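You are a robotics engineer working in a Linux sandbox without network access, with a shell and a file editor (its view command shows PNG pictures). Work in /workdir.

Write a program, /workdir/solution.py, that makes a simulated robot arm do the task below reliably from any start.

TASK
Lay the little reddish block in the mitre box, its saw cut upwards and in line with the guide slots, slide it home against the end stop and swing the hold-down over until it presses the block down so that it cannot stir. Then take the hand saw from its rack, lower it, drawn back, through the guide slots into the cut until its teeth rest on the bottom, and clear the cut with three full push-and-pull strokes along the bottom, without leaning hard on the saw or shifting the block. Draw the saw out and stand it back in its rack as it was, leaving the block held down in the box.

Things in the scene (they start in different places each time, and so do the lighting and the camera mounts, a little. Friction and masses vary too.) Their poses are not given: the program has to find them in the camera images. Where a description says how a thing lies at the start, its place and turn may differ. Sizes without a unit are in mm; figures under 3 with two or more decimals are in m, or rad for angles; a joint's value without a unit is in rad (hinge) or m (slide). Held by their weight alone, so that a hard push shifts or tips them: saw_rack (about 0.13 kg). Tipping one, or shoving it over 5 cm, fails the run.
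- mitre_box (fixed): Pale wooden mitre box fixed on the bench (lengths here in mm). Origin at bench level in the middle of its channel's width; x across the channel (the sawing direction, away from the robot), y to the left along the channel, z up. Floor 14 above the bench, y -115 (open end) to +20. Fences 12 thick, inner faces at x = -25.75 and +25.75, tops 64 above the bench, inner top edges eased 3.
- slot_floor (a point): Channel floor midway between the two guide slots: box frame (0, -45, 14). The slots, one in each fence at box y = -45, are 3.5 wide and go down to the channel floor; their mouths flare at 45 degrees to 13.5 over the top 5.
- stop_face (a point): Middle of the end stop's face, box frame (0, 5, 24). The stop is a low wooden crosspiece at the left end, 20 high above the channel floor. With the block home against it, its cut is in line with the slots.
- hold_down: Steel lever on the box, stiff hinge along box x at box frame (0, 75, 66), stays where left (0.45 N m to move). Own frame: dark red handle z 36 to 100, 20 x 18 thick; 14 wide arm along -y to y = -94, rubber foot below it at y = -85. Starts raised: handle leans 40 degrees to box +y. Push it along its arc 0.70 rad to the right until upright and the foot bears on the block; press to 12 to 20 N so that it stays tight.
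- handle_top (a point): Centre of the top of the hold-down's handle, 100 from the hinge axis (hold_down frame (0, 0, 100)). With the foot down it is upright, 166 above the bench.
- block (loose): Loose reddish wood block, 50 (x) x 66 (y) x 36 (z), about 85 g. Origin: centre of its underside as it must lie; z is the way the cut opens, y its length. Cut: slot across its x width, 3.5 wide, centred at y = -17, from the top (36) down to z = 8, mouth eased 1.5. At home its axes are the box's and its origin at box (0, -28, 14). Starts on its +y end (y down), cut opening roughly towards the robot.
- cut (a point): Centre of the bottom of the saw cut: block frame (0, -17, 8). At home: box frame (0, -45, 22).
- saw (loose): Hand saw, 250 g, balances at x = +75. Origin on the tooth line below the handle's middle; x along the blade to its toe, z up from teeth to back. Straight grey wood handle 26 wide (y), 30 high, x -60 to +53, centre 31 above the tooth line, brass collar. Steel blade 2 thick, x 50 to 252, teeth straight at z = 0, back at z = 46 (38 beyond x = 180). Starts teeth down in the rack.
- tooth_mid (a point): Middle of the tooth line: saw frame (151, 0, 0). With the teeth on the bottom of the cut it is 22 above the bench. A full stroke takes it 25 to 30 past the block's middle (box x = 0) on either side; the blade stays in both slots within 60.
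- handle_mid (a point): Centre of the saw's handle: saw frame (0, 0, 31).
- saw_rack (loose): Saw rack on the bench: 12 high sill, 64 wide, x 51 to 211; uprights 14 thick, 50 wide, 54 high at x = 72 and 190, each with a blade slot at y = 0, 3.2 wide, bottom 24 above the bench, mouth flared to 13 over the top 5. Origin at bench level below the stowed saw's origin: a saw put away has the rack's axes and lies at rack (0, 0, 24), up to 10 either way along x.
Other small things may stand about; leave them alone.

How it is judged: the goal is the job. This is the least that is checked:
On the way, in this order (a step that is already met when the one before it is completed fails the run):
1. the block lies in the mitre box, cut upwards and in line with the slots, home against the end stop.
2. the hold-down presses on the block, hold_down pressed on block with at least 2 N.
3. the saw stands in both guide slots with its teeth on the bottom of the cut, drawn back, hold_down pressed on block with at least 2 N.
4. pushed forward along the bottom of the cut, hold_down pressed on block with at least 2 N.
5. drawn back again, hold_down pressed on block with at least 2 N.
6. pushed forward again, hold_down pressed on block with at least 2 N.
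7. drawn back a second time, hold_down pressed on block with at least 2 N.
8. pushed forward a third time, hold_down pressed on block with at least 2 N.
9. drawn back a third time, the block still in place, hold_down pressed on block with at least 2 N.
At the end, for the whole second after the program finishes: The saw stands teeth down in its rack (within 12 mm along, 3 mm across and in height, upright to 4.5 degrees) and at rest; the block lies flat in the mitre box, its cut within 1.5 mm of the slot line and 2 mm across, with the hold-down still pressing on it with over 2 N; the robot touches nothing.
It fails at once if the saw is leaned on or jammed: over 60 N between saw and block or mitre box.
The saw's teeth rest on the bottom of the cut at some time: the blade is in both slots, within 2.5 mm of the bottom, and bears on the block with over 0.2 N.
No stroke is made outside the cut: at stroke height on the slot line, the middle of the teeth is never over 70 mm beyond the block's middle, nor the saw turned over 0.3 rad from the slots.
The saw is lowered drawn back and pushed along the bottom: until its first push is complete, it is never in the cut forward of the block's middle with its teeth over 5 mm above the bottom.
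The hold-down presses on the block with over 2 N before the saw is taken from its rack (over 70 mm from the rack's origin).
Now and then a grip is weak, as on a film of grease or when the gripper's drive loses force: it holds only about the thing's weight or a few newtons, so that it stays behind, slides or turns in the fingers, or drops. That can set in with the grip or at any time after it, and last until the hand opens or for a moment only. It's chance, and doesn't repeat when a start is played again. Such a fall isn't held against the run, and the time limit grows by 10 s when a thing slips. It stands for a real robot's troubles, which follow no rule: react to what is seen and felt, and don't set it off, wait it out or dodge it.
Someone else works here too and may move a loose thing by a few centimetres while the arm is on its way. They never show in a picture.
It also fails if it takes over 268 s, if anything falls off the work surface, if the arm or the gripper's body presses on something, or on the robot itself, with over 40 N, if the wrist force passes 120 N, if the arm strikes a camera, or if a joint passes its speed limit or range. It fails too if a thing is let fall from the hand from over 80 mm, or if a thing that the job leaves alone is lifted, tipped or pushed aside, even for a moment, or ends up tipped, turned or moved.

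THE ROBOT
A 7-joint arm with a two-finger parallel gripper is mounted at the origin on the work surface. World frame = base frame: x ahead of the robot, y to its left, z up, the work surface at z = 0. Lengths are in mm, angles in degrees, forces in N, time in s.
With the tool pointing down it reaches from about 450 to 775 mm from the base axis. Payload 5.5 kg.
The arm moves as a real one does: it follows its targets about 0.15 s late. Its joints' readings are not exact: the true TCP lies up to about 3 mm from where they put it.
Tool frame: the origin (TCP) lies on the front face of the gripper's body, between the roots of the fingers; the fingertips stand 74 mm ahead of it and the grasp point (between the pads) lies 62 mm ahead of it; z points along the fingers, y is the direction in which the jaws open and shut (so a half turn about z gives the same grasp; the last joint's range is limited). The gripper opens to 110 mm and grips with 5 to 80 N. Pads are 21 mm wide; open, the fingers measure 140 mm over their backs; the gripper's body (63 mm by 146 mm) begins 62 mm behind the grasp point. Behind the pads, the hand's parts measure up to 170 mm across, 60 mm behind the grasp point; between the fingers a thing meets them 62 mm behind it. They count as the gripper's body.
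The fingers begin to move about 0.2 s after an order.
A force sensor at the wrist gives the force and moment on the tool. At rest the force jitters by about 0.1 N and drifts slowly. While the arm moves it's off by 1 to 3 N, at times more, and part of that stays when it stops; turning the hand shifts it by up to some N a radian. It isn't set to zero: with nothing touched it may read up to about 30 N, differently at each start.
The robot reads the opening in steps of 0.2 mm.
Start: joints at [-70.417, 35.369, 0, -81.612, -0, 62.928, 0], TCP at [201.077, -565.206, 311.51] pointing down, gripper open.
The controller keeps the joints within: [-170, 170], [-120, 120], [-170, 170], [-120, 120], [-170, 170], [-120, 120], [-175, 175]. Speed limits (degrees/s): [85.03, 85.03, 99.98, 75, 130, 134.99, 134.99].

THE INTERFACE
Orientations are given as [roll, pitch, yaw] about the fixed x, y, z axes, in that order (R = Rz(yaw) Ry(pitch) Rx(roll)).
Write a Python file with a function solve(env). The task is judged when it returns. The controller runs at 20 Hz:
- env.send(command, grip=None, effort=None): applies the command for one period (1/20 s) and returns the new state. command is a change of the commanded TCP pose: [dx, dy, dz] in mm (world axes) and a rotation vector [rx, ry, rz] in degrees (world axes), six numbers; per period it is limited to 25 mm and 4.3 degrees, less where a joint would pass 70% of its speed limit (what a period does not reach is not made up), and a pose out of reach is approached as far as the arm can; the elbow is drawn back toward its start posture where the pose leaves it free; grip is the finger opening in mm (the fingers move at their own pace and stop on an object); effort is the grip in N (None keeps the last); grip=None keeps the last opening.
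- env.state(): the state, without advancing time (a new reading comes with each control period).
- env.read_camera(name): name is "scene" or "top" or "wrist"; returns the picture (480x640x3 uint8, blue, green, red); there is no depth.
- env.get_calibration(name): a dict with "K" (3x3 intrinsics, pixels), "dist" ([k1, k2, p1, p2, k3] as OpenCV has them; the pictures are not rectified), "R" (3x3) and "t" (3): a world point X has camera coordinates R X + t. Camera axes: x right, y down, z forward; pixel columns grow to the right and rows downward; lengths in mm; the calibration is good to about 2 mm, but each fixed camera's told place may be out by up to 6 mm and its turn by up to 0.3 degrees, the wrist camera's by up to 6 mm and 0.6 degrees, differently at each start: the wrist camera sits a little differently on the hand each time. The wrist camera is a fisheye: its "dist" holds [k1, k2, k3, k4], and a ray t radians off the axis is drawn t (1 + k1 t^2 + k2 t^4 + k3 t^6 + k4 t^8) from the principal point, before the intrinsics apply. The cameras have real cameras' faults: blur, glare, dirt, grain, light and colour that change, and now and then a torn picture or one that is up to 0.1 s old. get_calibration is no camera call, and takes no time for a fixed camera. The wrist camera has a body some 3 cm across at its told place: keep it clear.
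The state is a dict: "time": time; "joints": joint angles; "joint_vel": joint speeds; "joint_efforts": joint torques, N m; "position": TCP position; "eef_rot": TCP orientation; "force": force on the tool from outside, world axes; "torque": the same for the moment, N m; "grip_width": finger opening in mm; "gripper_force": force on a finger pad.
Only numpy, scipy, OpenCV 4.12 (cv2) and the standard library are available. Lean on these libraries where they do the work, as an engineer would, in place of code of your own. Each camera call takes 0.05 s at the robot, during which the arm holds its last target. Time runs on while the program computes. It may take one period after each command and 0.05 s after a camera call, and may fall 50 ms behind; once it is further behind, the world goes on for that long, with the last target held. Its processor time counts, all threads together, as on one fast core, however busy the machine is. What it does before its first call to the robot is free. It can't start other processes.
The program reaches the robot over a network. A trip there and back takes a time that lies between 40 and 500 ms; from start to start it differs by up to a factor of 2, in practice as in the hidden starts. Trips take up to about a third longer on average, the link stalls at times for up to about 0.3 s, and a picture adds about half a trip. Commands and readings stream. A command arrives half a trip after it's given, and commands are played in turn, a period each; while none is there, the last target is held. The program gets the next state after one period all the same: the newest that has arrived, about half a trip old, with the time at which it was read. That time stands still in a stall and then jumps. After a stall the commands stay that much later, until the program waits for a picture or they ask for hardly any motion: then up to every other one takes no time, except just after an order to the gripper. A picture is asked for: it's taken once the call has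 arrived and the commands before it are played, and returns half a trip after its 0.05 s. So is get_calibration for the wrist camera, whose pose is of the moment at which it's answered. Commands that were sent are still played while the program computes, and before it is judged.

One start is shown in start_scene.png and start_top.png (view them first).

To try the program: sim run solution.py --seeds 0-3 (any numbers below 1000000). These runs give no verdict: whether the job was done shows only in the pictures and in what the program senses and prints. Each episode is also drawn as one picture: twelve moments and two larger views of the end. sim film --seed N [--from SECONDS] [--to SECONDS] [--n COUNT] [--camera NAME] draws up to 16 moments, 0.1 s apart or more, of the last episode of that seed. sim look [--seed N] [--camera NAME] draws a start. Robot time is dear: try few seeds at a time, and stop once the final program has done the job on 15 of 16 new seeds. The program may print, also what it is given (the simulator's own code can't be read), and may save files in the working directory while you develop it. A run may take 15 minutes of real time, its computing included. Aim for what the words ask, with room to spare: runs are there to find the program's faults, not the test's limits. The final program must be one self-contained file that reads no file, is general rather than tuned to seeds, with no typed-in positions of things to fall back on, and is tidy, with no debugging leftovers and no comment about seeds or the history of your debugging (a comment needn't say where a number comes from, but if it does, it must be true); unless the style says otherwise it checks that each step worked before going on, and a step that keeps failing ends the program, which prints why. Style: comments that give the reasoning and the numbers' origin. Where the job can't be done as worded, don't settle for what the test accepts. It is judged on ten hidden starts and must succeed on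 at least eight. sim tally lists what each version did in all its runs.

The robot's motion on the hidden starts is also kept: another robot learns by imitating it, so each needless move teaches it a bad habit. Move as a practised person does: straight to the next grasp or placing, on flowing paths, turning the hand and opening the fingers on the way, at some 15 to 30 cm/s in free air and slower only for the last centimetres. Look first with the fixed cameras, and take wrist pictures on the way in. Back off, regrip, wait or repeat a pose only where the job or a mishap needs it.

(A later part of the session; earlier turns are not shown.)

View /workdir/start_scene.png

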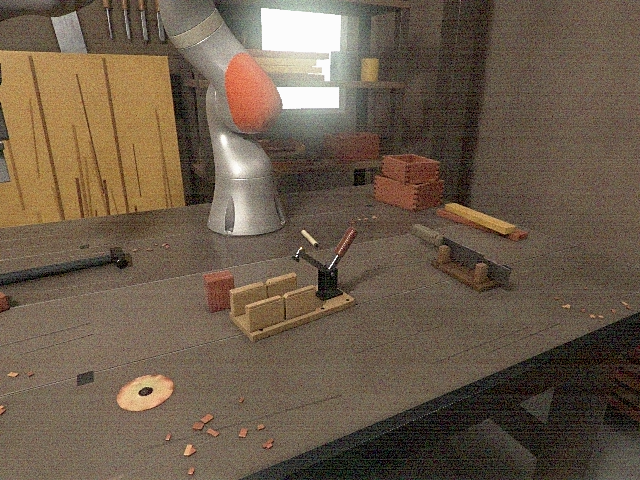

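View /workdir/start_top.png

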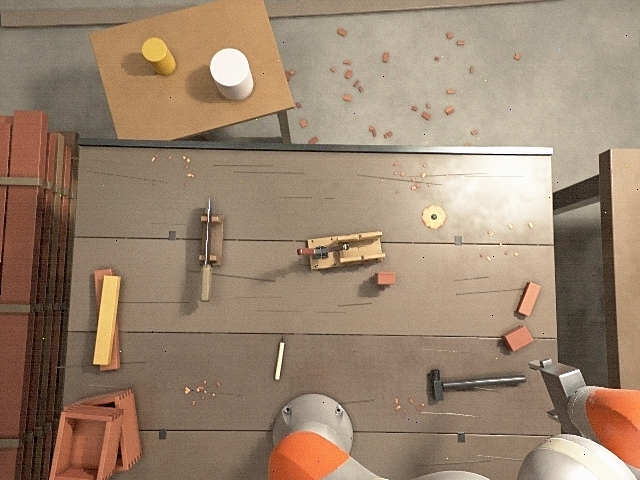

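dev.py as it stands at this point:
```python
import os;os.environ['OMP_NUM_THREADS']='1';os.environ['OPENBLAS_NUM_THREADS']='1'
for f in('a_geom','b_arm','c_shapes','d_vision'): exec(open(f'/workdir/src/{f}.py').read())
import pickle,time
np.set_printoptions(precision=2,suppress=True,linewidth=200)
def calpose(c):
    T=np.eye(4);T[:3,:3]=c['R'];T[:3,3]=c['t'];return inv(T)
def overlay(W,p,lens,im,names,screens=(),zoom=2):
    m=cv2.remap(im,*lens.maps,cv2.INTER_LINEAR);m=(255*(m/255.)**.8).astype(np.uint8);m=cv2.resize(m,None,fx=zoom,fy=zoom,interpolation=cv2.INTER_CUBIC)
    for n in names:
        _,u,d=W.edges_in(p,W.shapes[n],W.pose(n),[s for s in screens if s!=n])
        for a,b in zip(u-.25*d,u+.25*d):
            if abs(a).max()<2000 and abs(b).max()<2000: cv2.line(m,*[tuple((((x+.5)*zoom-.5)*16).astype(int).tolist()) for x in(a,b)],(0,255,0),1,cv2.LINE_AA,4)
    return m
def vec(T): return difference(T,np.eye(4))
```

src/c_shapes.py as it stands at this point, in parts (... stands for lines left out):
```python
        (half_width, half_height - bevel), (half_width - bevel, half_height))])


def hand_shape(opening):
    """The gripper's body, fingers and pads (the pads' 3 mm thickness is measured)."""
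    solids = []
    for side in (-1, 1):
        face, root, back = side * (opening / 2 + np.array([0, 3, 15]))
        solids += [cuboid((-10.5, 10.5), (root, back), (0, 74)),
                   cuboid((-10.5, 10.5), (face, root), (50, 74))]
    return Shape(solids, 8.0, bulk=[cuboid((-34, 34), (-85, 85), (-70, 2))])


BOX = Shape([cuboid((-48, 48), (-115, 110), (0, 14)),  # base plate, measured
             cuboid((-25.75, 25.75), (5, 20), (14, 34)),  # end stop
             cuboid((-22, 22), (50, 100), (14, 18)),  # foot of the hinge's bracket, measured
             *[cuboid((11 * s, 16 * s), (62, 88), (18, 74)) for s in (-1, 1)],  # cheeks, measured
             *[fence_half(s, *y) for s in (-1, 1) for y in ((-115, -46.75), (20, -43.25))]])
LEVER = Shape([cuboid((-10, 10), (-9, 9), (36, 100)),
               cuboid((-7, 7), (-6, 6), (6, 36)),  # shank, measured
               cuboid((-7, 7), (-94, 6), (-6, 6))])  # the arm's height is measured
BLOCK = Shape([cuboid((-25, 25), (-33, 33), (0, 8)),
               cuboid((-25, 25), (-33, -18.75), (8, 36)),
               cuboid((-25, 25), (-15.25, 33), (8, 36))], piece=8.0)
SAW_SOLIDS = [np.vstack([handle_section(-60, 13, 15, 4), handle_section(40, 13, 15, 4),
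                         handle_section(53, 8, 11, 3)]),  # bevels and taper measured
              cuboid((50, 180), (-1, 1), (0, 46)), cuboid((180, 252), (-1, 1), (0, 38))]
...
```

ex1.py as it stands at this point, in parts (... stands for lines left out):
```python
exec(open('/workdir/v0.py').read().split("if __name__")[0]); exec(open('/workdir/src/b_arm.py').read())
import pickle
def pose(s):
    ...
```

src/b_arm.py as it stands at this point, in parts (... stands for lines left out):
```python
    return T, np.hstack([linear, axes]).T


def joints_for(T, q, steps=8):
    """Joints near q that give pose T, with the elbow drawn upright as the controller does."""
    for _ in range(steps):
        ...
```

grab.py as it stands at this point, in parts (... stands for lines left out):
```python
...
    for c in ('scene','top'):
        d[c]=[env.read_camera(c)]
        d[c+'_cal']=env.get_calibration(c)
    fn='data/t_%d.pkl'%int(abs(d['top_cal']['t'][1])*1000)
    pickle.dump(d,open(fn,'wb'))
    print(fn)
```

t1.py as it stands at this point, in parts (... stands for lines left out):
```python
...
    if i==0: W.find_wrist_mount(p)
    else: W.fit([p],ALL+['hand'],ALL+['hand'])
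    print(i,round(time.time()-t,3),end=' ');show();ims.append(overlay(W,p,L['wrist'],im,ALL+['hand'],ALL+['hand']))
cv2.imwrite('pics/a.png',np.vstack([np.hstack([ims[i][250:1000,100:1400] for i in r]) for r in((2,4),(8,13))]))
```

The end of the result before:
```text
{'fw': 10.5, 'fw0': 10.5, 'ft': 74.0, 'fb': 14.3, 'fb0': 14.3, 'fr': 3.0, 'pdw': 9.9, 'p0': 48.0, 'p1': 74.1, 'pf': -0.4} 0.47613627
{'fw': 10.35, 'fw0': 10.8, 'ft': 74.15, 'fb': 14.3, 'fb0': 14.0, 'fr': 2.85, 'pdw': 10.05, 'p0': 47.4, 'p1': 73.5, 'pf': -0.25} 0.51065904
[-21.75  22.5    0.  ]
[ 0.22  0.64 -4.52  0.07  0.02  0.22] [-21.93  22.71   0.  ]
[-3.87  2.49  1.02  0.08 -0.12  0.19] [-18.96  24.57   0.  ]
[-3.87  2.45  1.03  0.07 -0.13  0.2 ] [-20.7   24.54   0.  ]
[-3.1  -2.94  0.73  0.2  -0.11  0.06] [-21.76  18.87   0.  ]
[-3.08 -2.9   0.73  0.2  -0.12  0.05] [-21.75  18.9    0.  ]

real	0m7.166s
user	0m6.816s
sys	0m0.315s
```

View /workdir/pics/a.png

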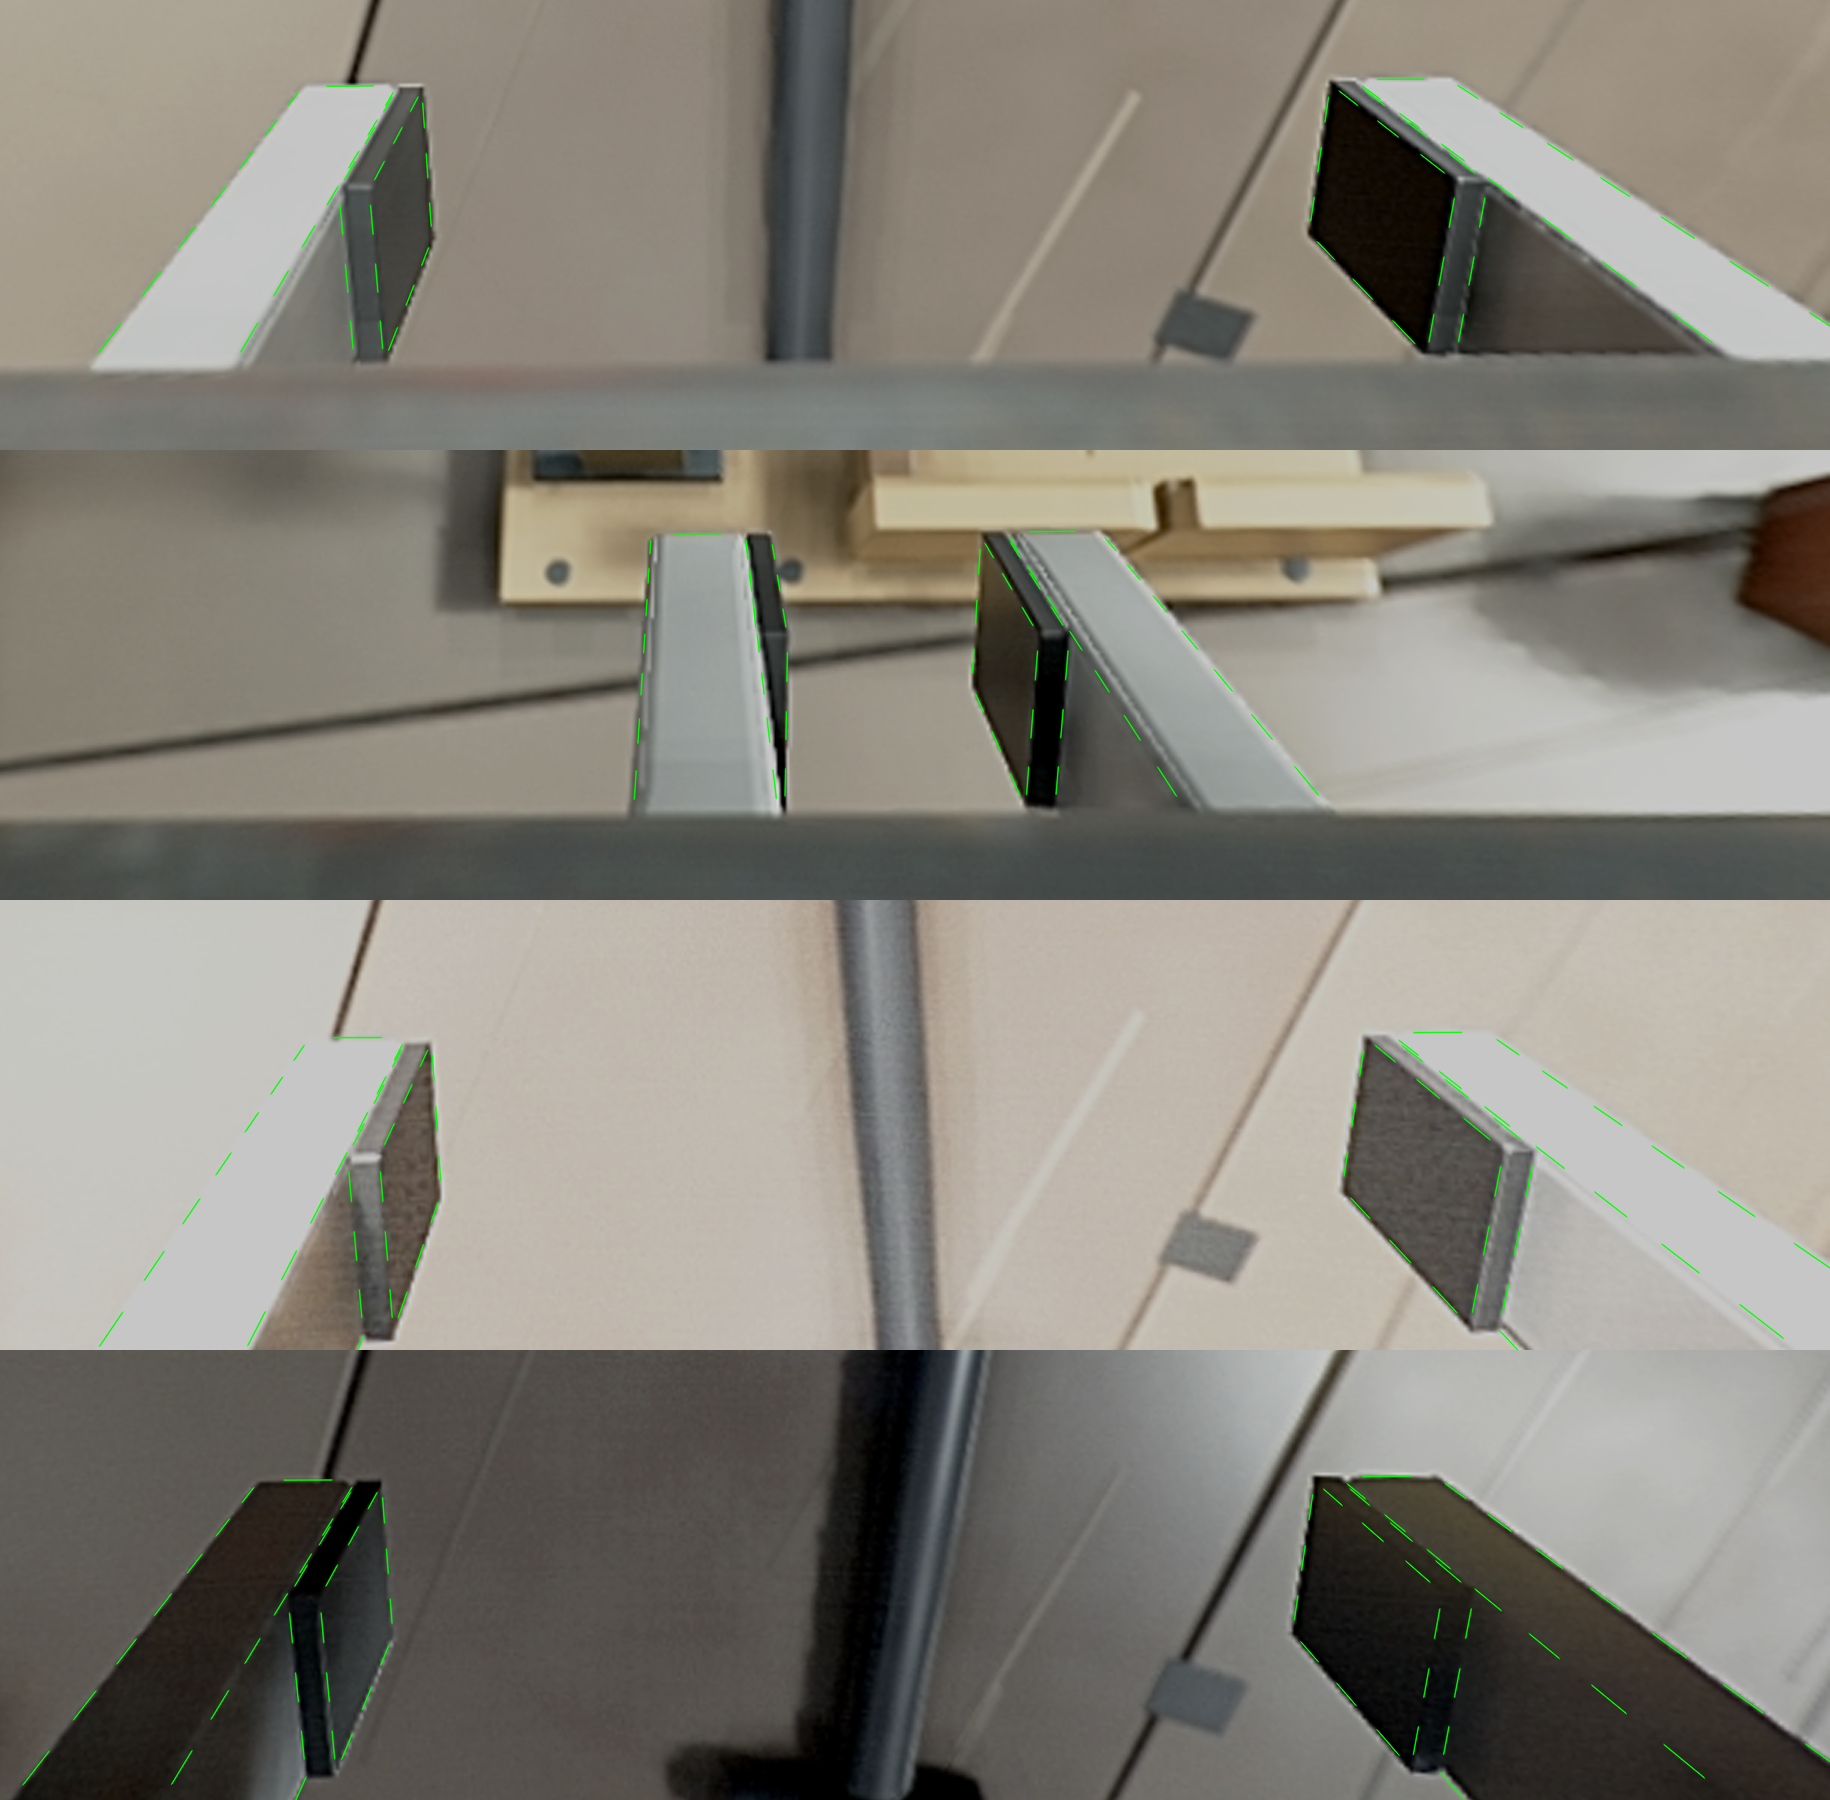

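```bash
cd /workdir; python3 - <<'E'
s=open('src/c_shapes.py').read()
a=s.index('def hand_shape');b=s.index('BLOCK = Shape')
s=s[:a]+'''def hand_shape(opening):
    """Fingers and pads, and the body as far as it cuts off the wrist camera's view; measured."""
    solids = []
    for side in (-1, 1):
        face, root, back = side * (opening / 2 + np.array([-0.2, 2.9, 14.2]))
        solids += [cuboid((-10.5, 10.5), (root, back), (0, 74)),
                   cuboid((-10.2, 10.2), (face, root), (47.6, 73.7))]
    return Shape(solids, 8.0, bulk=[cuboid((-23.5, 23.5), (-85, 85), (-70, 0))])


BOX = Shape([cuboid((-47, 47), (-115, 107.3), (0, 14)),  # base plate, measured
             cuboid((-25.75, 25.75), (5, 16.5), (14, 34)),  # end stop; its thickness is measured
             cuboid((-16, 16), (52, 102), (14, 19)),  # foot of the hinge's bracket, measured
             *[cuboid((11 * s, 16 * s), (62.5, 87.5), (19, 71)) for s in (-1, 1)],  # its cheeks, too
             *[fence_half(s, *y) for s in (-1, 1) for y in ((-115, -46.75), (20, -43.25))]])
LEVER = Shape([cuboid((-10, 10), (-9, 9), (36, 100)),
               cuboid((-6, 6), (-5, 5), (4, 36)),  # shank, measured
               cuboid((-7, 7), (-94, 5), (-6, 4))])  # the arm's height is measured
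'''+s[b:]
s=s.replace("handle_section(-60, 13, 15, 4), handle_section(40, 13, 15, 4)","handle_section(-60, 13, 15, 5), handle_section(36, 13, 15, 5)")
open('src/c_shapes.py','w').write(s)

s=open('src/b_arm.py').read()
s=s[:s.index('def joints_for')]+'''def joints_for(T, q):
    """Joints that give the TCP pose T, which is near that of q. Like the controller's, the step
    is the shortest one plus a pull on the elbow; it only serves to foresee joint speeds."""
    for pull in (0.04, 0.0):
        now, J = kinematics(q)
        pseudo = J.T @ np.linalg.inv(J @ J.T + 1e-3 * np.eye(6))
        elbow = -pull * q[2] * np.eye(7)[2]
        q = q + np.clip(pseudo @ (difference(T, now) - J @ elbow) + elbow, -15, 15)
    return q


# A "hand pose" has the tool's axes and the grasp point for its origin.
DOWN = turn(180 * Y)  # fingers down, jaws along y, the wrist camera on the +x side
TO_TCP = shift(z=-GRASP)


def wrist_of(hand):
    """The middle of the wrist, from the shoulder."""
    return apply(hand, -(GRASP + LINKS[6]) * Z) - LINKS[0] * Z


def coordinates(hand):
    """Place, tilt (a level rotation vector) and heading of a hand pose. The heading is kept
    within half a turn of the arm's, so that moves between them never wind up the last joint."""
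    axis = np.cross(-Z, hand[:3, 2])
    tilt = axis / (norm(axis) + 1e-12) * np.degrees(np.arctan2(norm(axis), -hand[2, 2]))
    arm = yaw_of(wrist_of(hand))
    heading = arm + (yaw_of(-(turn(-tilt) @ hand)[:3, 0]) - arm + 180) % 360 - 180
    return np.r_[hand[:3, 3], tilt[:2], heading]


def from_coordinates(c):
    return twist([*c[:5], 0]) @ turn(c[5] * Z) @ DOWN


def within_reach(hand):
    """The elbow's limit is met with the wrist 410 from the shoulder; at 820 the arm is straight."""
    wrist = wrist_of(hand)
    return 432 < norm(wrist) < 808 and abs(coordinates(hand)[5] - yaw_of(wrist)) < 150


class Mishap(Exception):
    """A step did not work. The message says what was seen or felt."""


class Arm:
    """Moves the hand in true world coordinates, making up for the joint errors found so far."""

    def __init__(self, env, world):
        self.env, self.world = env, world
        self.states = [env.state()]
        self.target = kinematics(self.state["joints"])[0]  # of the TCP, as the controller has it
        self.pose = self.measured()  # the commanded hand pose
        self.zero = np.zeros(6)

    @property
    def state(self):
        return self.states[-1]

    @property
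    def opening(self):
        return self.state["grip_width"]

    def measured(self):
        return kinematics(self.state["joints"] + self.world.joint_error)[0] @ inv(TO_TCP)

    def wrench(self, periods=2):
        """Force and moment since the last tare(), in world axes."""
        return np.mean([np.r_[s["force"], s["torque"]] for s in self.states[-periods:]], axis=0) - self.zero

    def tare(self):
        self.zero = self.zero + self.wrench(3)

    def step(self, pose, grip=None, effort=None):
        read = kinematics(self.state["joints"])[0]
        target = read @ inv(self.measured() @ TO_TCP) @ pose @ TO_TCP
        self.states.append(self.env.send(difference(target, self.target), grip=grip, effort=effort))
        self.target, self.pose = target, pose

    def settle(self):
        """Hold until a fresh reading shows the arm at rest."""
        for _ in range(40):
            self.step(self.pose)
            before, now = self.states[-2:]
            if now["time"] > before["time"] and np.abs(now["joint_vel"]).max() < 0.5:
                return

    def resync(self):
        """At rest in free air: take up a new joint error, and any motion the controller cut off."""
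        read = kinematics(self.state["joints"])[0]
        if norm(difference(read, self.target) * (1, 1, 1, 4, 4, 4)) > 0.8:
            self.target = read
        self.pose = self.measured() @ TO_TCP @ inv(read) @ self.target @ inv(TO_TCP)

    def route(self, legs, blend):
        """Hand poses, one a period, along legs of (pose, mm/s), slowed where a joint needs it.
        Averaging over blend seconds rounds the corners and eases the start and the stop."""
        knots, times, q = [coordinates(self.pose)], [0.0], np.array(self.state["joints"])
        for pose, speed in legs:
            change = coordinates(pose) - knots[-1]
            length, angle = norm(change[:3]), norm(change[3:])
            n = int(max(length / 15, angle / 5)) + 1
            for _ in range(n):
                knots.append(knots[-1] + change / n)
                q, before = joints_for(from_coordinates(knots[-1]) @ TO_TCP, q), q
                # The controller cuts off at 86 degrees/s and at 70% of a joint's speed limit.
                times.append(times[-1] + max(length / n / speed, angle / n / 75, 1e-6,
                                             np.max(np.abs(q - before) / (0.55 * JOINT_SPEED))))
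        window = np.hanning(round(blend / PERIOD) + 2)[1:-1]
        ticks = PERIOD * np.arange(2 - len(window), np.ceil(times[-1] / PERIOD) + len(window))
        path = [np.convolve(np.interp(ticks, times, column), window / window.sum(), "valid")
                for column in np.transpose(knots)]
        return [from_coordinates(c) for c in np.transpose(path)]

    def move(self, *legs, blend=0.45, grip=None, watch=None):
        """Follow the legs. watch() is called each period and may raise a Mishap."""
        for pose in self.route(legs, blend):
            self.step(pose, grip)
            grip = None
            if watch:
                watch()

    def close(self, effort):
        """Close the fingers until they stop, and return the opening."""
        self.step(self.pose, 0, effort)
        for k in range(50):
            self.step(self.pose)
            before, now = self.states[-3], self.state
            still = now["time"] > before["time"] + 0.06 and abs(now["grip_width"] - before["grip_width"]) < 0.3
            if still and (now["gripper_force"] > 0.6 * effort or k > 24):
                break
        return self.opening

    def open(self, opening):
        """Open the fingers, waiting only until they have left the thing."""
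        clear = min(self.opening + 3, opening - 1)
        self.step(self.pose, opening)
        for _ in range(40):
            if self.opening > clear:
                return
            self.step(self.pose)
        raise Mishap("the fingers do not open")

'''
open('src/b_arm.py','w').write(s)
E
cat > src/e_job.py <<'E'

# ---------------------------------------------------------------- the job

FAST = 280.0  # mm/s in free air
HOME = shift(0, -28, 14)  # the block in the box's frame
STANDING = shift(18, 0, 33) @ turn(90 * Z) @ turn(-90 * X)  # on its +y end, the cut towards -x
BLOCK_MIDDLE = np.array([0, 0, 18.0])
STROKE = 27.5  # the middle of the 25 to 30 asked for

# Spheres (x, y, z, radius; from the grasp point) for the gripper's body, the camera and the wrist.
HAND_SPHERES = np.array([(x, y, z, 0) for x in (-32, 0, 32) for y in range(-85, 86, 17) for z in (-60, -130)]
                        + [(-70, 22, -126, 24), (0, 0, -190, 55), (0, 0, -270, 80)], float)


def lever_at(angle):
    """The hold-down in the box's frame, its handle leaning by angle to +y."""
    return shift(0, 75, 66) @ turn(-angle * X)


def block_grasp(slope):
    """Hand pose in the block's frame."""
    return shift(0, -25, 19) @ turn((90 - slope) * X) @ turn(-90 * Z) @ DOWN


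def raised(pose, height):
    return shift(z=height) @ pose


def angle_between(A, B):
    return norm(coordinates(A)[3:] - coordinates(B)[3:])


def fingertips(hand):
    return apply(hand, [(-10.5, 0, 12), (10.5, 0, 12)])


class Job:
    def __init__(self, env):
        self.env, self.world, self.lenses = env, World(), {}
        self.arm = Arm(env, self.world)
        self.world.set_hand(self.arm.state["joints"], self.arm.opening)
        for camera in ("scene", "top", "wrist"):
            calibration = env.get_calibration(camera)
            self.lenses[camera] = Lens(calibration)
            seen = shift(*calibration["t"])
            seen[:3, :3] = calibration["R"]
            if camera == "wrist":
                self.world.put(camera, inv(seen @ self.world.pose("hand")), [3] * 3 + [0.3] * 3, "hand")
            else:
                self.world.put(camera, inv(seen), [3] * 3 + [0.15] * 3)
        self.mount_found = False

    def picture(self, camera):
        return Picture(camera, self.lenses[camera], self.env.read_camera(camera))

    def look(self):
        self.arm.settle()
        picture = self.picture("wrist")
        self.arm.states.append(self.env.state())
        self.world.set_hand(self.arm.state["joints"], self.arm.opening)
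        if not self.mount_found:
            self.world.find_wrist_mount(picture)
            self.mount_found = True
        return picture

    def search_bench(self, pictures, shape, rest, yaws):
        world, tile = self.world, grid(126, 7)
        rough = [world.best_match(pictures, shape, shift(x, y) @ rest, tile, [yaw], coarse=True)
                 for x in (425, 675) for y in (-500, -250, 0, 250, 500) for yaw in yaws]
        rough.sort(key=lambda found: -found[0])
        fine = np.linspace(-0.75, 0.75, 7) * (yaws[1] - yaws[0])
        return max((world.best_match(pictures, shape, pose, grid(10, 2), fine) for _, pose in rough[:5]),
                   key=lambda found: found[0])

    def survey(self):
        world = self.world
        pictures = [self.picture("scene"), self.picture("top")]
        for name, shape, rest, yaws in (("box", BOX, np.eye(4), range(-15, 16, 5)),
                                        ("rack", FULL_RACK, np.eye(4), range(-16, 17, 4)),
                                        ("block", BLOCK, STANDING, range(-75, 76, 15))):
            score, pose = self.search_bench(pictures, shape, rest, yaws)
            dbg(name, score, pose)
            world.lay(name, pose)
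        world.put("lever", lever_at(40), (0.1, 0.1, 0.1, 2, 0.1, 0.1), "box")
        world.put("saw", STOWED, (4, 0.4, 0.2, 1, 0.1, 0.3), "rack")
        things = ("box", "lever", "block", "rack", "saw")
        world.fit(pictures, things, things, reach=3)

    def clear(self, hand, opening):
        if not within_reach(hand):
            return False
        tips = [(x, y * (opening / 2 + 15), 12, -4) for x in (-10, 10) for y in (-1, 1)]
        spheres = np.vstack([HAND_SPHERES, tips]) if opening else HAND_SPHERES
        points = apply(hand, spheres[:, :3])
        gaps = [points[:, 2]] + [self.world.shapes[n].distance(apply(inv(self.world.pose(n)), points))
                                 for n in ("box", "lever")]
        return (np.min(gaps, axis=0) - spheres[:, 3]).min() > 8

    def laying_pose(self, grasp):
        y = -118 - fingertips(grasp)[:, 1].max()
        return self.world.pose("box") @ shift(0, y, 14)

    def plan_block(self):
        block, now = self.world.pose("block"), self.arm.pose
        finals = [(g, self.laying_pose(g)) for g in map(block_grasp, range(35, 81, 5))]
        finals = [(g, goal) for g, goal in finals if self.clear(goal @ g, 0)]

        def cheapest(start, hand, options):
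            rated = [(0.5 * angle_between(hand, start @ g) + angle_between(start @ g, goal @ g)
                      + max(0, norm(wrist_of(goal @ g)) - 780), g, goal) for g, goal in options]
            rated.sort(key=lambda r: r[0])
            return next((r for r in rated if self.clear(start @ r[1], 74)), None)

        direct = cheapest(block, now, finals)
        if direct:
            return direct[1], None
        middle, plans = apply(block, BLOCK_MIDDLE), []
        for yaw in sorted(range(-165, 181, 15), key=abs):
            turned = shift(*middle) @ turn(yaw * Z) @ shift(*-middle) @ block
            first = cheapest(block, now, [(g, turned) for g in map(block_grasp, (-15, 0, 15)) if self.clear(turned @ g, 74)])
            second = first and cheapest(turned, turned @ first[1], finals)
            if second:
                plans.append((first[0] + second[0] + 0.3 * abs(yaw), first[1], turned))
        if not plans:
            raise Mishap("the block lies where the hand cannot take it")
        return min(plans, key=lambda p: p[0])[1:]

    def refind(self, picture, name, shape):
        world = self.world
        how = dict(screens=["hand"])
        _, pose = world.best_match([picture], shape, world.pose(name), grid(60, 1.5), range(-24, 25, 4), coarse=True, **how)
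        score, pose = max((world.best_match([picture], shape, p, grid(r, 0.7), np.arange(-3, 3.1, 1), **how)
                           for p, r in ((pose, 4), (world.pose(name), 10))), key=lambda f: f[0])
        dbg("refind", name, score, difference(pose, world.pose(name)))
        world.lay(name, pose)
        return score

    def take_block(self):
        arm, world = self.arm, self.world
        grasp, goal = self.plan_block()
        hand = world.pose("block") @ grasp
        arm.move((raised(hand, 60), FAST), grip=80, blend=0.6)
        picture = self.look()
        self.refind(picture, "block", BLOCK)
        world.fit([picture], ["block"], ["hand"])
        arm.resync()
        grasp, goal = self.plan_block()
        hand = world.pose("block") @ grasp
        dbg("grasp", coordinates(hand), goal is None)
        arm.move((raised(hand, 28), 150), (hand, 80), blend=0.35)
        dbg("width", arm.close(40))
        if goal is not None:
            arm.move((raised(hand, 6), 60), (raised(goal @ grasp, 6), 150), (raised(goal @ grasp, 0.4), 30), blend=0.3)
            arm.open(68)
            world.lay("block", goal)
            grasp, goal = self.plan_block()
            hand = world.pose("block") @ grasp
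            dbg("grasp", coordinates(hand), goal is None)
            arm.move((hand, 80))
            dbg("width", arm.close(40))
        world.put("block", inv(grasp), (0.15, 2, 2, 2, 0.15, 0.15), "grip")
        return grasp

    def lay_block(self, grasp):
        arm, world = self.arm, self.world
        world.put("block", inv(grasp @ TO_TCP), (0.15, 2, 2, 2, 0.15, 0.15), "hand")
        over = raised(self.laying_pose(grasp) @ grasp, 75)
        lifted = raised(arm.pose, 25)
        midway = from_coordinates((coordinates(lifted) + coordinates(over)) / 2)
        arm.move((lifted, 150), (raised(midway, 45), FAST), (over, FAST))
        picture = self.look()
        score, pose = world.best_match([picture], BOX, world.pose("box"), grid(14, 0.7), (-1, 0, 1), screens=["hand", "block", "lever"])
        dbg("box", score, difference(pose, world.pose("box")), world.match(picture, BLOCK, world.pose("block"), grid(0, 1), ["hand"]))
        world.fit([picture], ["box", "block", "hand"], ["hand", "block", "lever"], starts={"box": pose})
        arm.resync()
        dbg("inhand", difference(inv(TO_TCP @ world.local["block"]), grasp))
        grasp = inv(TO_TCP @ world.local["block"])
        hand = self.laying_pose(grasp) @ grasp
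        box = world.pose("box")
        arm.tare()
        dbg("lower")
        give = np.zeros(3)
        for pose in arm.route([(raised(hand, 55), 120), (raised(hand, 44), 25), (raised(hand, 5), 80), (raised(hand, 0.5), 20)], 0.3):
            force = arm.wrench()[:3] @ box[:3, :3]
            give += 0.015 * (force - np.clip(force, -2.5, 2.5)) * (1, 0, 0)
            arm.step(shift(*box[:3, :3] @ give) @ pose)
        dbg("laid", give)
        arm.open(60)
        local = inv(box) @ hand
        tips = fingertips(local)
        rear = (inv(box) @ self.laying_pose(grasp))[1, 3] - 33

        def pusher(y):
            return box @ shift(0, y - tips[:, 1].max(), 20 - tips[:, 2].min()) @ local
        arm.move((pusher(rear - 6), 120), blend=0.3)
        arm.step(arm.pose, 6, 20)
        while arm.opening > 40:
            arm.step(arm.pose)
        arm.tare()
        dbg("push")
        arm.move((pusher(rear + 2), 40), (pusher(-65), 90), blend=0.3)
        y = -65
        while arm.wrench()[:3] @ box[:3, 1] > -4 and y < -55:
            y += 0.2
            arm.step(pusher(y))
        dbg("home", y, fingertips(inv(box) @ arm.measured())[:, 1].max())
        world.put("block", HOME, (0.5, 0.3, 0.1, 0.1, 0.1, 0.5), "box")

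    def clamp(self):
        arm, world = self.arm, self.world

        def pusher(angle, gap=0.0):
            corner = apply(lever_at(angle), (0, 9, 100))
            return world.pose("box") @ shift(0, corner[1] - 30 + gap, corner[2] - 4) @ DOWN
        box = world.pose("box")
        out = box @ shift(0, -20, 60) @ inv(box) @ arm.pose
        back = box @ shift(0, -8, 4) @ inv(box) @ arm.pose
        above = raised(pusher(40, 10), 42)
        c = (coordinates(out) + coordinates(above)) / 2
        c[:3] = apply(box, (0, -30, 195))
        arm.move((back, 80), (out, 200), (from_coordinates(c), FAST), (above, FAST),
                 watch=lambda: None)
        arm.step(arm.pose, 60, 80)
        for _ in range(20):
            arm.step(arm.pose)
        picture = self.look()
        before = world.pose("box")
        world.fit([picture], ["box", "lever"], ["hand", "lever", "block"])
        dbg("lever", difference(world.pose("box"), before), world.local["lever"])
        arm.resync()
        arm.tare()
        arm.move((pusher(40, 8), 150), (pusher(40), 50), *[(pusher(a), 70) for a in np.linspace(36, 3, 8)], blend=0.3)
        angle = 3
        dbg("creep")
        while arm.wrench()[:3] @ box[:3, 1] < 14 and angle > -6:
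            angle -= 0.05
            arm.step(pusher(angle))
        for _ in range(15):
            arm.step(arm.pose)
        dbg("pressed", angle, arm.wrench())
        return [(pusher(angle, 8), 50), (raised(pusher(angle, 12), 35), 200)]

    def saw_at(self, x, z=22.0):
        return self.world.pose("box") @ shift(x - 151, -45, z)

    def saw(self, legs):
        arm, world = self.arm, self.world
        for lean in range(0, 41, 2):
            grasp = shift(22, 0, 31) @ turn(lean * Y) @ DOWN
            if all(within_reach(p @ grasp) for p in (self.saw_at(-STROKE), world.pose("saw"))):
                break
        arm.move(*legs, (raised(world.pose("saw") @ grasp, 130), FAST), (raised(world.pose("saw") @ grasp, 70), FAST))
        picture = self.look()
        self.refind(picture, "rack", FULL_RACK)
        world.put("saw", STOWED, (4, 0.4, 0.2, 1, 0.1, 0.3), "rack")
        world.fit([picture], ["rack", "saw"], ["hand", "rack", "saw"])
        dbg("saw in rack", lean, world.local["saw"])
        arm.resync()
        stowed = shift(world.local["saw"][0, 3]) @ STOWED
        hand = world.pose("rack") @ stowed @ grasp
        arm.tare()
        arm.move((raised(hand, 35), 150), (hand, 80), blend=0.35)
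        dbg("width", arm.close(80), arm.wrench())
        world.put("saw", inv(grasp @ TO_TCP), (1, 0.15, 1, 0.3, 1, 0.2), "hand")
        over = self.saw_at(-STROKE, 90) @ grasp
        arm.move((raised(hand, 35), 100), (raised(hand, 170), FAST), (raised(over, 104), FAST), (over, FAST), blend=0.5)
        picture = self.look()
        before = inv(world.pose("box")) @ world.pose("saw")
        world.fit([picture, self.picture("scene")], ["box", "block", "saw"], ["hand", "saw", "lever", "box", "block"])
        dbg("hover", difference(inv(world.pose("box")) @ world.pose("saw"), before), difference(inv(TO_TCP @ world.local["saw"]), grasp), arm.wrench())
        arm.resync()
        grasp = inv(TO_TCP @ world.local["saw"])
        arm.tare()
        box = world.pose("box")
        give = np.zeros(3)

        def follow(pose):
            force = arm.wrench()[:3] @ box[:3, :3]
            give[1] += 0.02 * (force[1] - np.clip(force[1], -1.5, 1.5))
            arm.step(shift(*box[:3, :3] @ give) @ pose)
            return force
        for pose in arm.route([(self.saw_at(-STROKE, z) @ grasp, v) for z, v in ((68, 100), (45, 25), (26, 40))], 0.3):
            follow(pose)
        dbg("creep")
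        while follow(pose)[2] < 2 and give[2] > -9:
            give[2] -= 0.12
        dbg("bottom", give)
        for pose in arm.route([(self.saw_at(x * STROKE, 26) @ grasp, 70) for x in (1, -1) * 3], 0.3):
            follow(pose)
        dbg("sawn", give)
        hand = world.pose("rack") @ stowed @ grasp
        arm.move((raised(arm.pose, 50), 100), (raised(over, 104), FAST), (raised(hand, 170), FAST), (raised(hand, 60), FAST), blend=0.5)
        picture = self.look()
        self.refind(picture, "rack", RACK)
        world.fit([picture], ["rack", "saw"], ["hand", "saw"])
        arm.resync()
        dbg("back", difference(world.pose("rack") @ stowed @ grasp, hand))
        hand = world.pose("rack") @ stowed @ grasp
        arm.tare()
        arm.move((raised(hand, 35), 100), (raised(hand, 22), 25), (raised(hand, 4), 50), (raised(hand, 0.5), 15), blend=0.3)
        dbg("release")
        arm.open(60)
        arm.move((raised(hand, 80), 200))
        picture = self.look()
        world.put("saw", stowed, (4, 2, 2, 3, 2, 2), "rack")
        world.fit([picture], ["rack", "saw"], ["hand", "saw", "rack"])
        dbg("end", world.local["saw"])


def solve(env):
    job = Job(env)
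    job.survey()
    job.lay_block(job.take_block())
    job.saw(job.clamp())
E
cat > harness.py <<'E'

# ======== development harness
import pickle as _pk, traceback as _tb
_L={'steps':[],'pics':[],'marks':[],'fits':[]};_J={}
np.set_printoptions(precision=2,suppress=True,linewidth=200)
def dbg(*a):
    f=lambda x: difference(x,np.eye(4)) if getattr(x,'shape',0)==(4,4) else round(float(x),2) if isinstance(x,(float,np.floating)) else x
    t=' '.join(str(f(x)) for x in a);_L['marks'].append((len(_L['steps']),'%.1f '%_J['env'].state()['time']+t))
def print(*a): dbg('PRINT',*a)
class _Env:
    def __init__(s,e): s.e=e
    def state(s): return s.e.state()
    def get_calibration(s,n):
        c=_L[n+'_cal']=s.e.get_calibration(n);return c
    def read_camera(s,n):
        im=s.e.read_camera(n);_L['pics'].append((n,im,s.e.state()));return im
    def send(s,c,grip=None,effort=None):
        if 'fault' in globals(): grip,effort=fault(_J.get('job'),grip,effort)
        st=s.e.send(c,grip=grip,effort=effort);j=_J.get('job');_L['steps'].append((np.array(c),grip,st,j.arm.pose,j.world.local.get('box'),j.world.joint_error));return st
_init,_fit,_pic,_solve=Job.__init__,World.fit,Job.picture,solve
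def _i(s,e): _init(s,e);_J['job']=s
def _p(s,c): p=_pic(s,c);p.i=len(_L['pics'])-1;return p
def _f(s,pictures,names,screens=(),*a,**k):
    r=_fit(s,pictures,names,screens,*a,**k);_L['fits'].append(([p.i for p in pictures],list(names),list(screens),dict(s.local),dict(s.parent)));return r
Job.__init__,World.fit,Job.picture=_i,_f,_p
def solve(env):
    import builtins
    _J['env']=env
    try: _solve(_Env(env))
    except BaseException: _L['marks'].append((len(_L['steps']),_tb.format_exc()));raise
    finally:
        fn='data/t_%d.pkl'%int(abs(_L['top_cal']['t'][1])*1000);_pk.dump(_L,open(fn,'wb'));builtins.print(fn)
E
cat > go.py <<'E'
import sys,subprocess,re,os,pickle,glob
src=''.join(open(f).read() for f in sorted(glob.glob('src/*.py')))
open('run.py','w').write(src+open('harness.py').read()+''.join(open(f).read() for f in sys.argv[2:]))
t=subprocess.run(['sim','run','run.py','--seeds',sys.argv[1]],capture_output=True,text=True);t=t.stdout+t.stderr
for part in re.split(r'(?m)^(?=seed \d+:)',t):
    print(part.rstrip());m=re.match(r'seed (\d+):.*?(data/t_\d+.pkl)',part,re.S)
    if m:
        os.rename(m[2],f'data/r{m[1]}.pkl')
        for i,x in pickle.load(open(f'data/r{m[1]}.pkl','rb'))['marks']:print('    ',x)
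E
cat > tr.py <<'E'
from dev import *
import sys
L=pickle.load(open(f'data/r{sys.argv[1]}.pkl','rb'));a,b=map(float,sys.argv[2:4]);ev=int(sys.argv[4]) if len(sys.argv)>4 else 1
z=None
for c,g,s,pose,box,je in L['steps'][::ev]:
    if a<=s['time']<=b:
        w=np.r_[s['force']@box[:3,:3],s['torque']@box[:3,:3]];z=w if z is None else z
        m=inv(box)@kinematics(s['joints']+je)[0]@inv(TO_TCP)
        print('%.2f'%s['time'],(inv(box)@pose)[:3,3],m[:3,3],(w-z)[:3].round(1),(w-z)[3:],'%.1f %.0f'%(s['grip_width'],s['gripper_force']),g if g is not None else '')
E
cat > ov.py <<'E'
from dev import *
import sys
R=pickle.load(open(f'data/r{sys.argv[1]}.pkl','rb'));L={c:Lens(R[c+'_cal']) for c in('scene','top','wrist')};W=World();out={}
for idx,names,scr,loc,par in R['fits']:
    for i in idx:
        n,im,s=R['pics'][i];W.local,W.parent=loc,par;W.shapes['hand']=hand_shape(s['grip_width'])
        out[i]=overlay(W,Picture(n,L[n],im),L[n],im,names,scr)
ims=[]
for i in ([int(x) for x in sys.argv[2:]] or range(2,len(R['pics']))):
    m=cv2.resize(out.get(i,R['pics'][i][1]),(800,570),interpolation=cv2.INTER_AREA);cv2.putText(m,'%d t=%.1f'%(i,R['pics'][i][2]['time']),(5,560),0,.8,(0,255,255),2);ims.append(m)
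while len(ims)%3:ims.append(ims[0]*0)
cv2.imwrite('pics/a.png',np.vstack([np.hstack(ims[i:i+3]) for i in range(0,len(ims),3)]))
E
time python3 go.py 4; python3 ov.py 4
```

View /workdir/pics/a.png

```text

seed 4: ran (58.4 s, 1.02 s of it while the program computed)
  peaks (forces smoothed over 0.04 s; joint_speed as a share of its limit): {'wrist_N': 20.47, 'joint_speed': 0.56}
  printed:
    data/t_548342.pkl
seed 4 drawn, picture: /workdir/pics/film_28_4.png
1 run
     1.2 box 0.64 [636.29  -2.08   0.     0.     0.    -7.5 ]
     1.4 rack 0.45 [475.37 311.47   0.     0.     0.    -5.  ]
     1.4 block 0.62 [ 580.17 -255.82   33.    -84.03  -38.08   38.08]
     5.1 refind block 0.94 [ 3.5 -3.5  0.   0.   0.   0. ]
     5.1 grasp [ 570.61 -246.25   58.    -20.4   -28.44  -35.65] True
     6.6 width 49.78
     10.7 box 0.6 [ 4.9 -1.4  0.   0.   0.   0. ] [0.87]
     10.8 inhand [ 0.02  0.19  0.31 -0.15  0.    0.01]
     10.8 lower
     12.4 laid [0. 0. 0.]
     13.9 push
     16.5 home -60.0 -61.79
     22.1 lever [ 1.08 -1.04  0.01 -0.02  0.01 -0.02] [  0.03  75.02  65.99 -41.65   0.01  -0.01]
     23.8 creep
     29.1 pressed -1.6 [ 5.1  19.62 -1.37  3.7  -0.96 -0.1 ]
     32.1 refind rack 0.44 [ 0.8 -0.1  0.   0.   0.   0. ]
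     32.1 saw in rack 0 [ 1.45 -0.06 23.99  0.85 -0.    0.05]
     33.7 width 25.7 [ 0.56  0.5   0.14  0.09 -0.05  0.02]
     39.3 hover [ 0.96  0.6   0.23  0.15 -0.51 -0.05] [-0.72  0.09 -0.47 -0.14  0.5   0.  ] [ 0.32  0.18 -3.1   0.04  0.17 -0.01]
     41.2 creep
     42.7 bottom [ 0.    0.   -3.48]
     47.8 sawn [ 0.    0.   -3.48]
     53.2 refind rack 0.36 [ 0.24  2.27  0.    0.   -0.   -1.  ]
     53.2 back [ 0.12  0.22  0.   -0.   -0.   -0.03]
     54.9 release
     56.9 end [ 3.79  0.01 23.56 -1.81 -0.41 -0.07]

real	0m46.016s
user	0m0.406s
sys	0m0.050s
```

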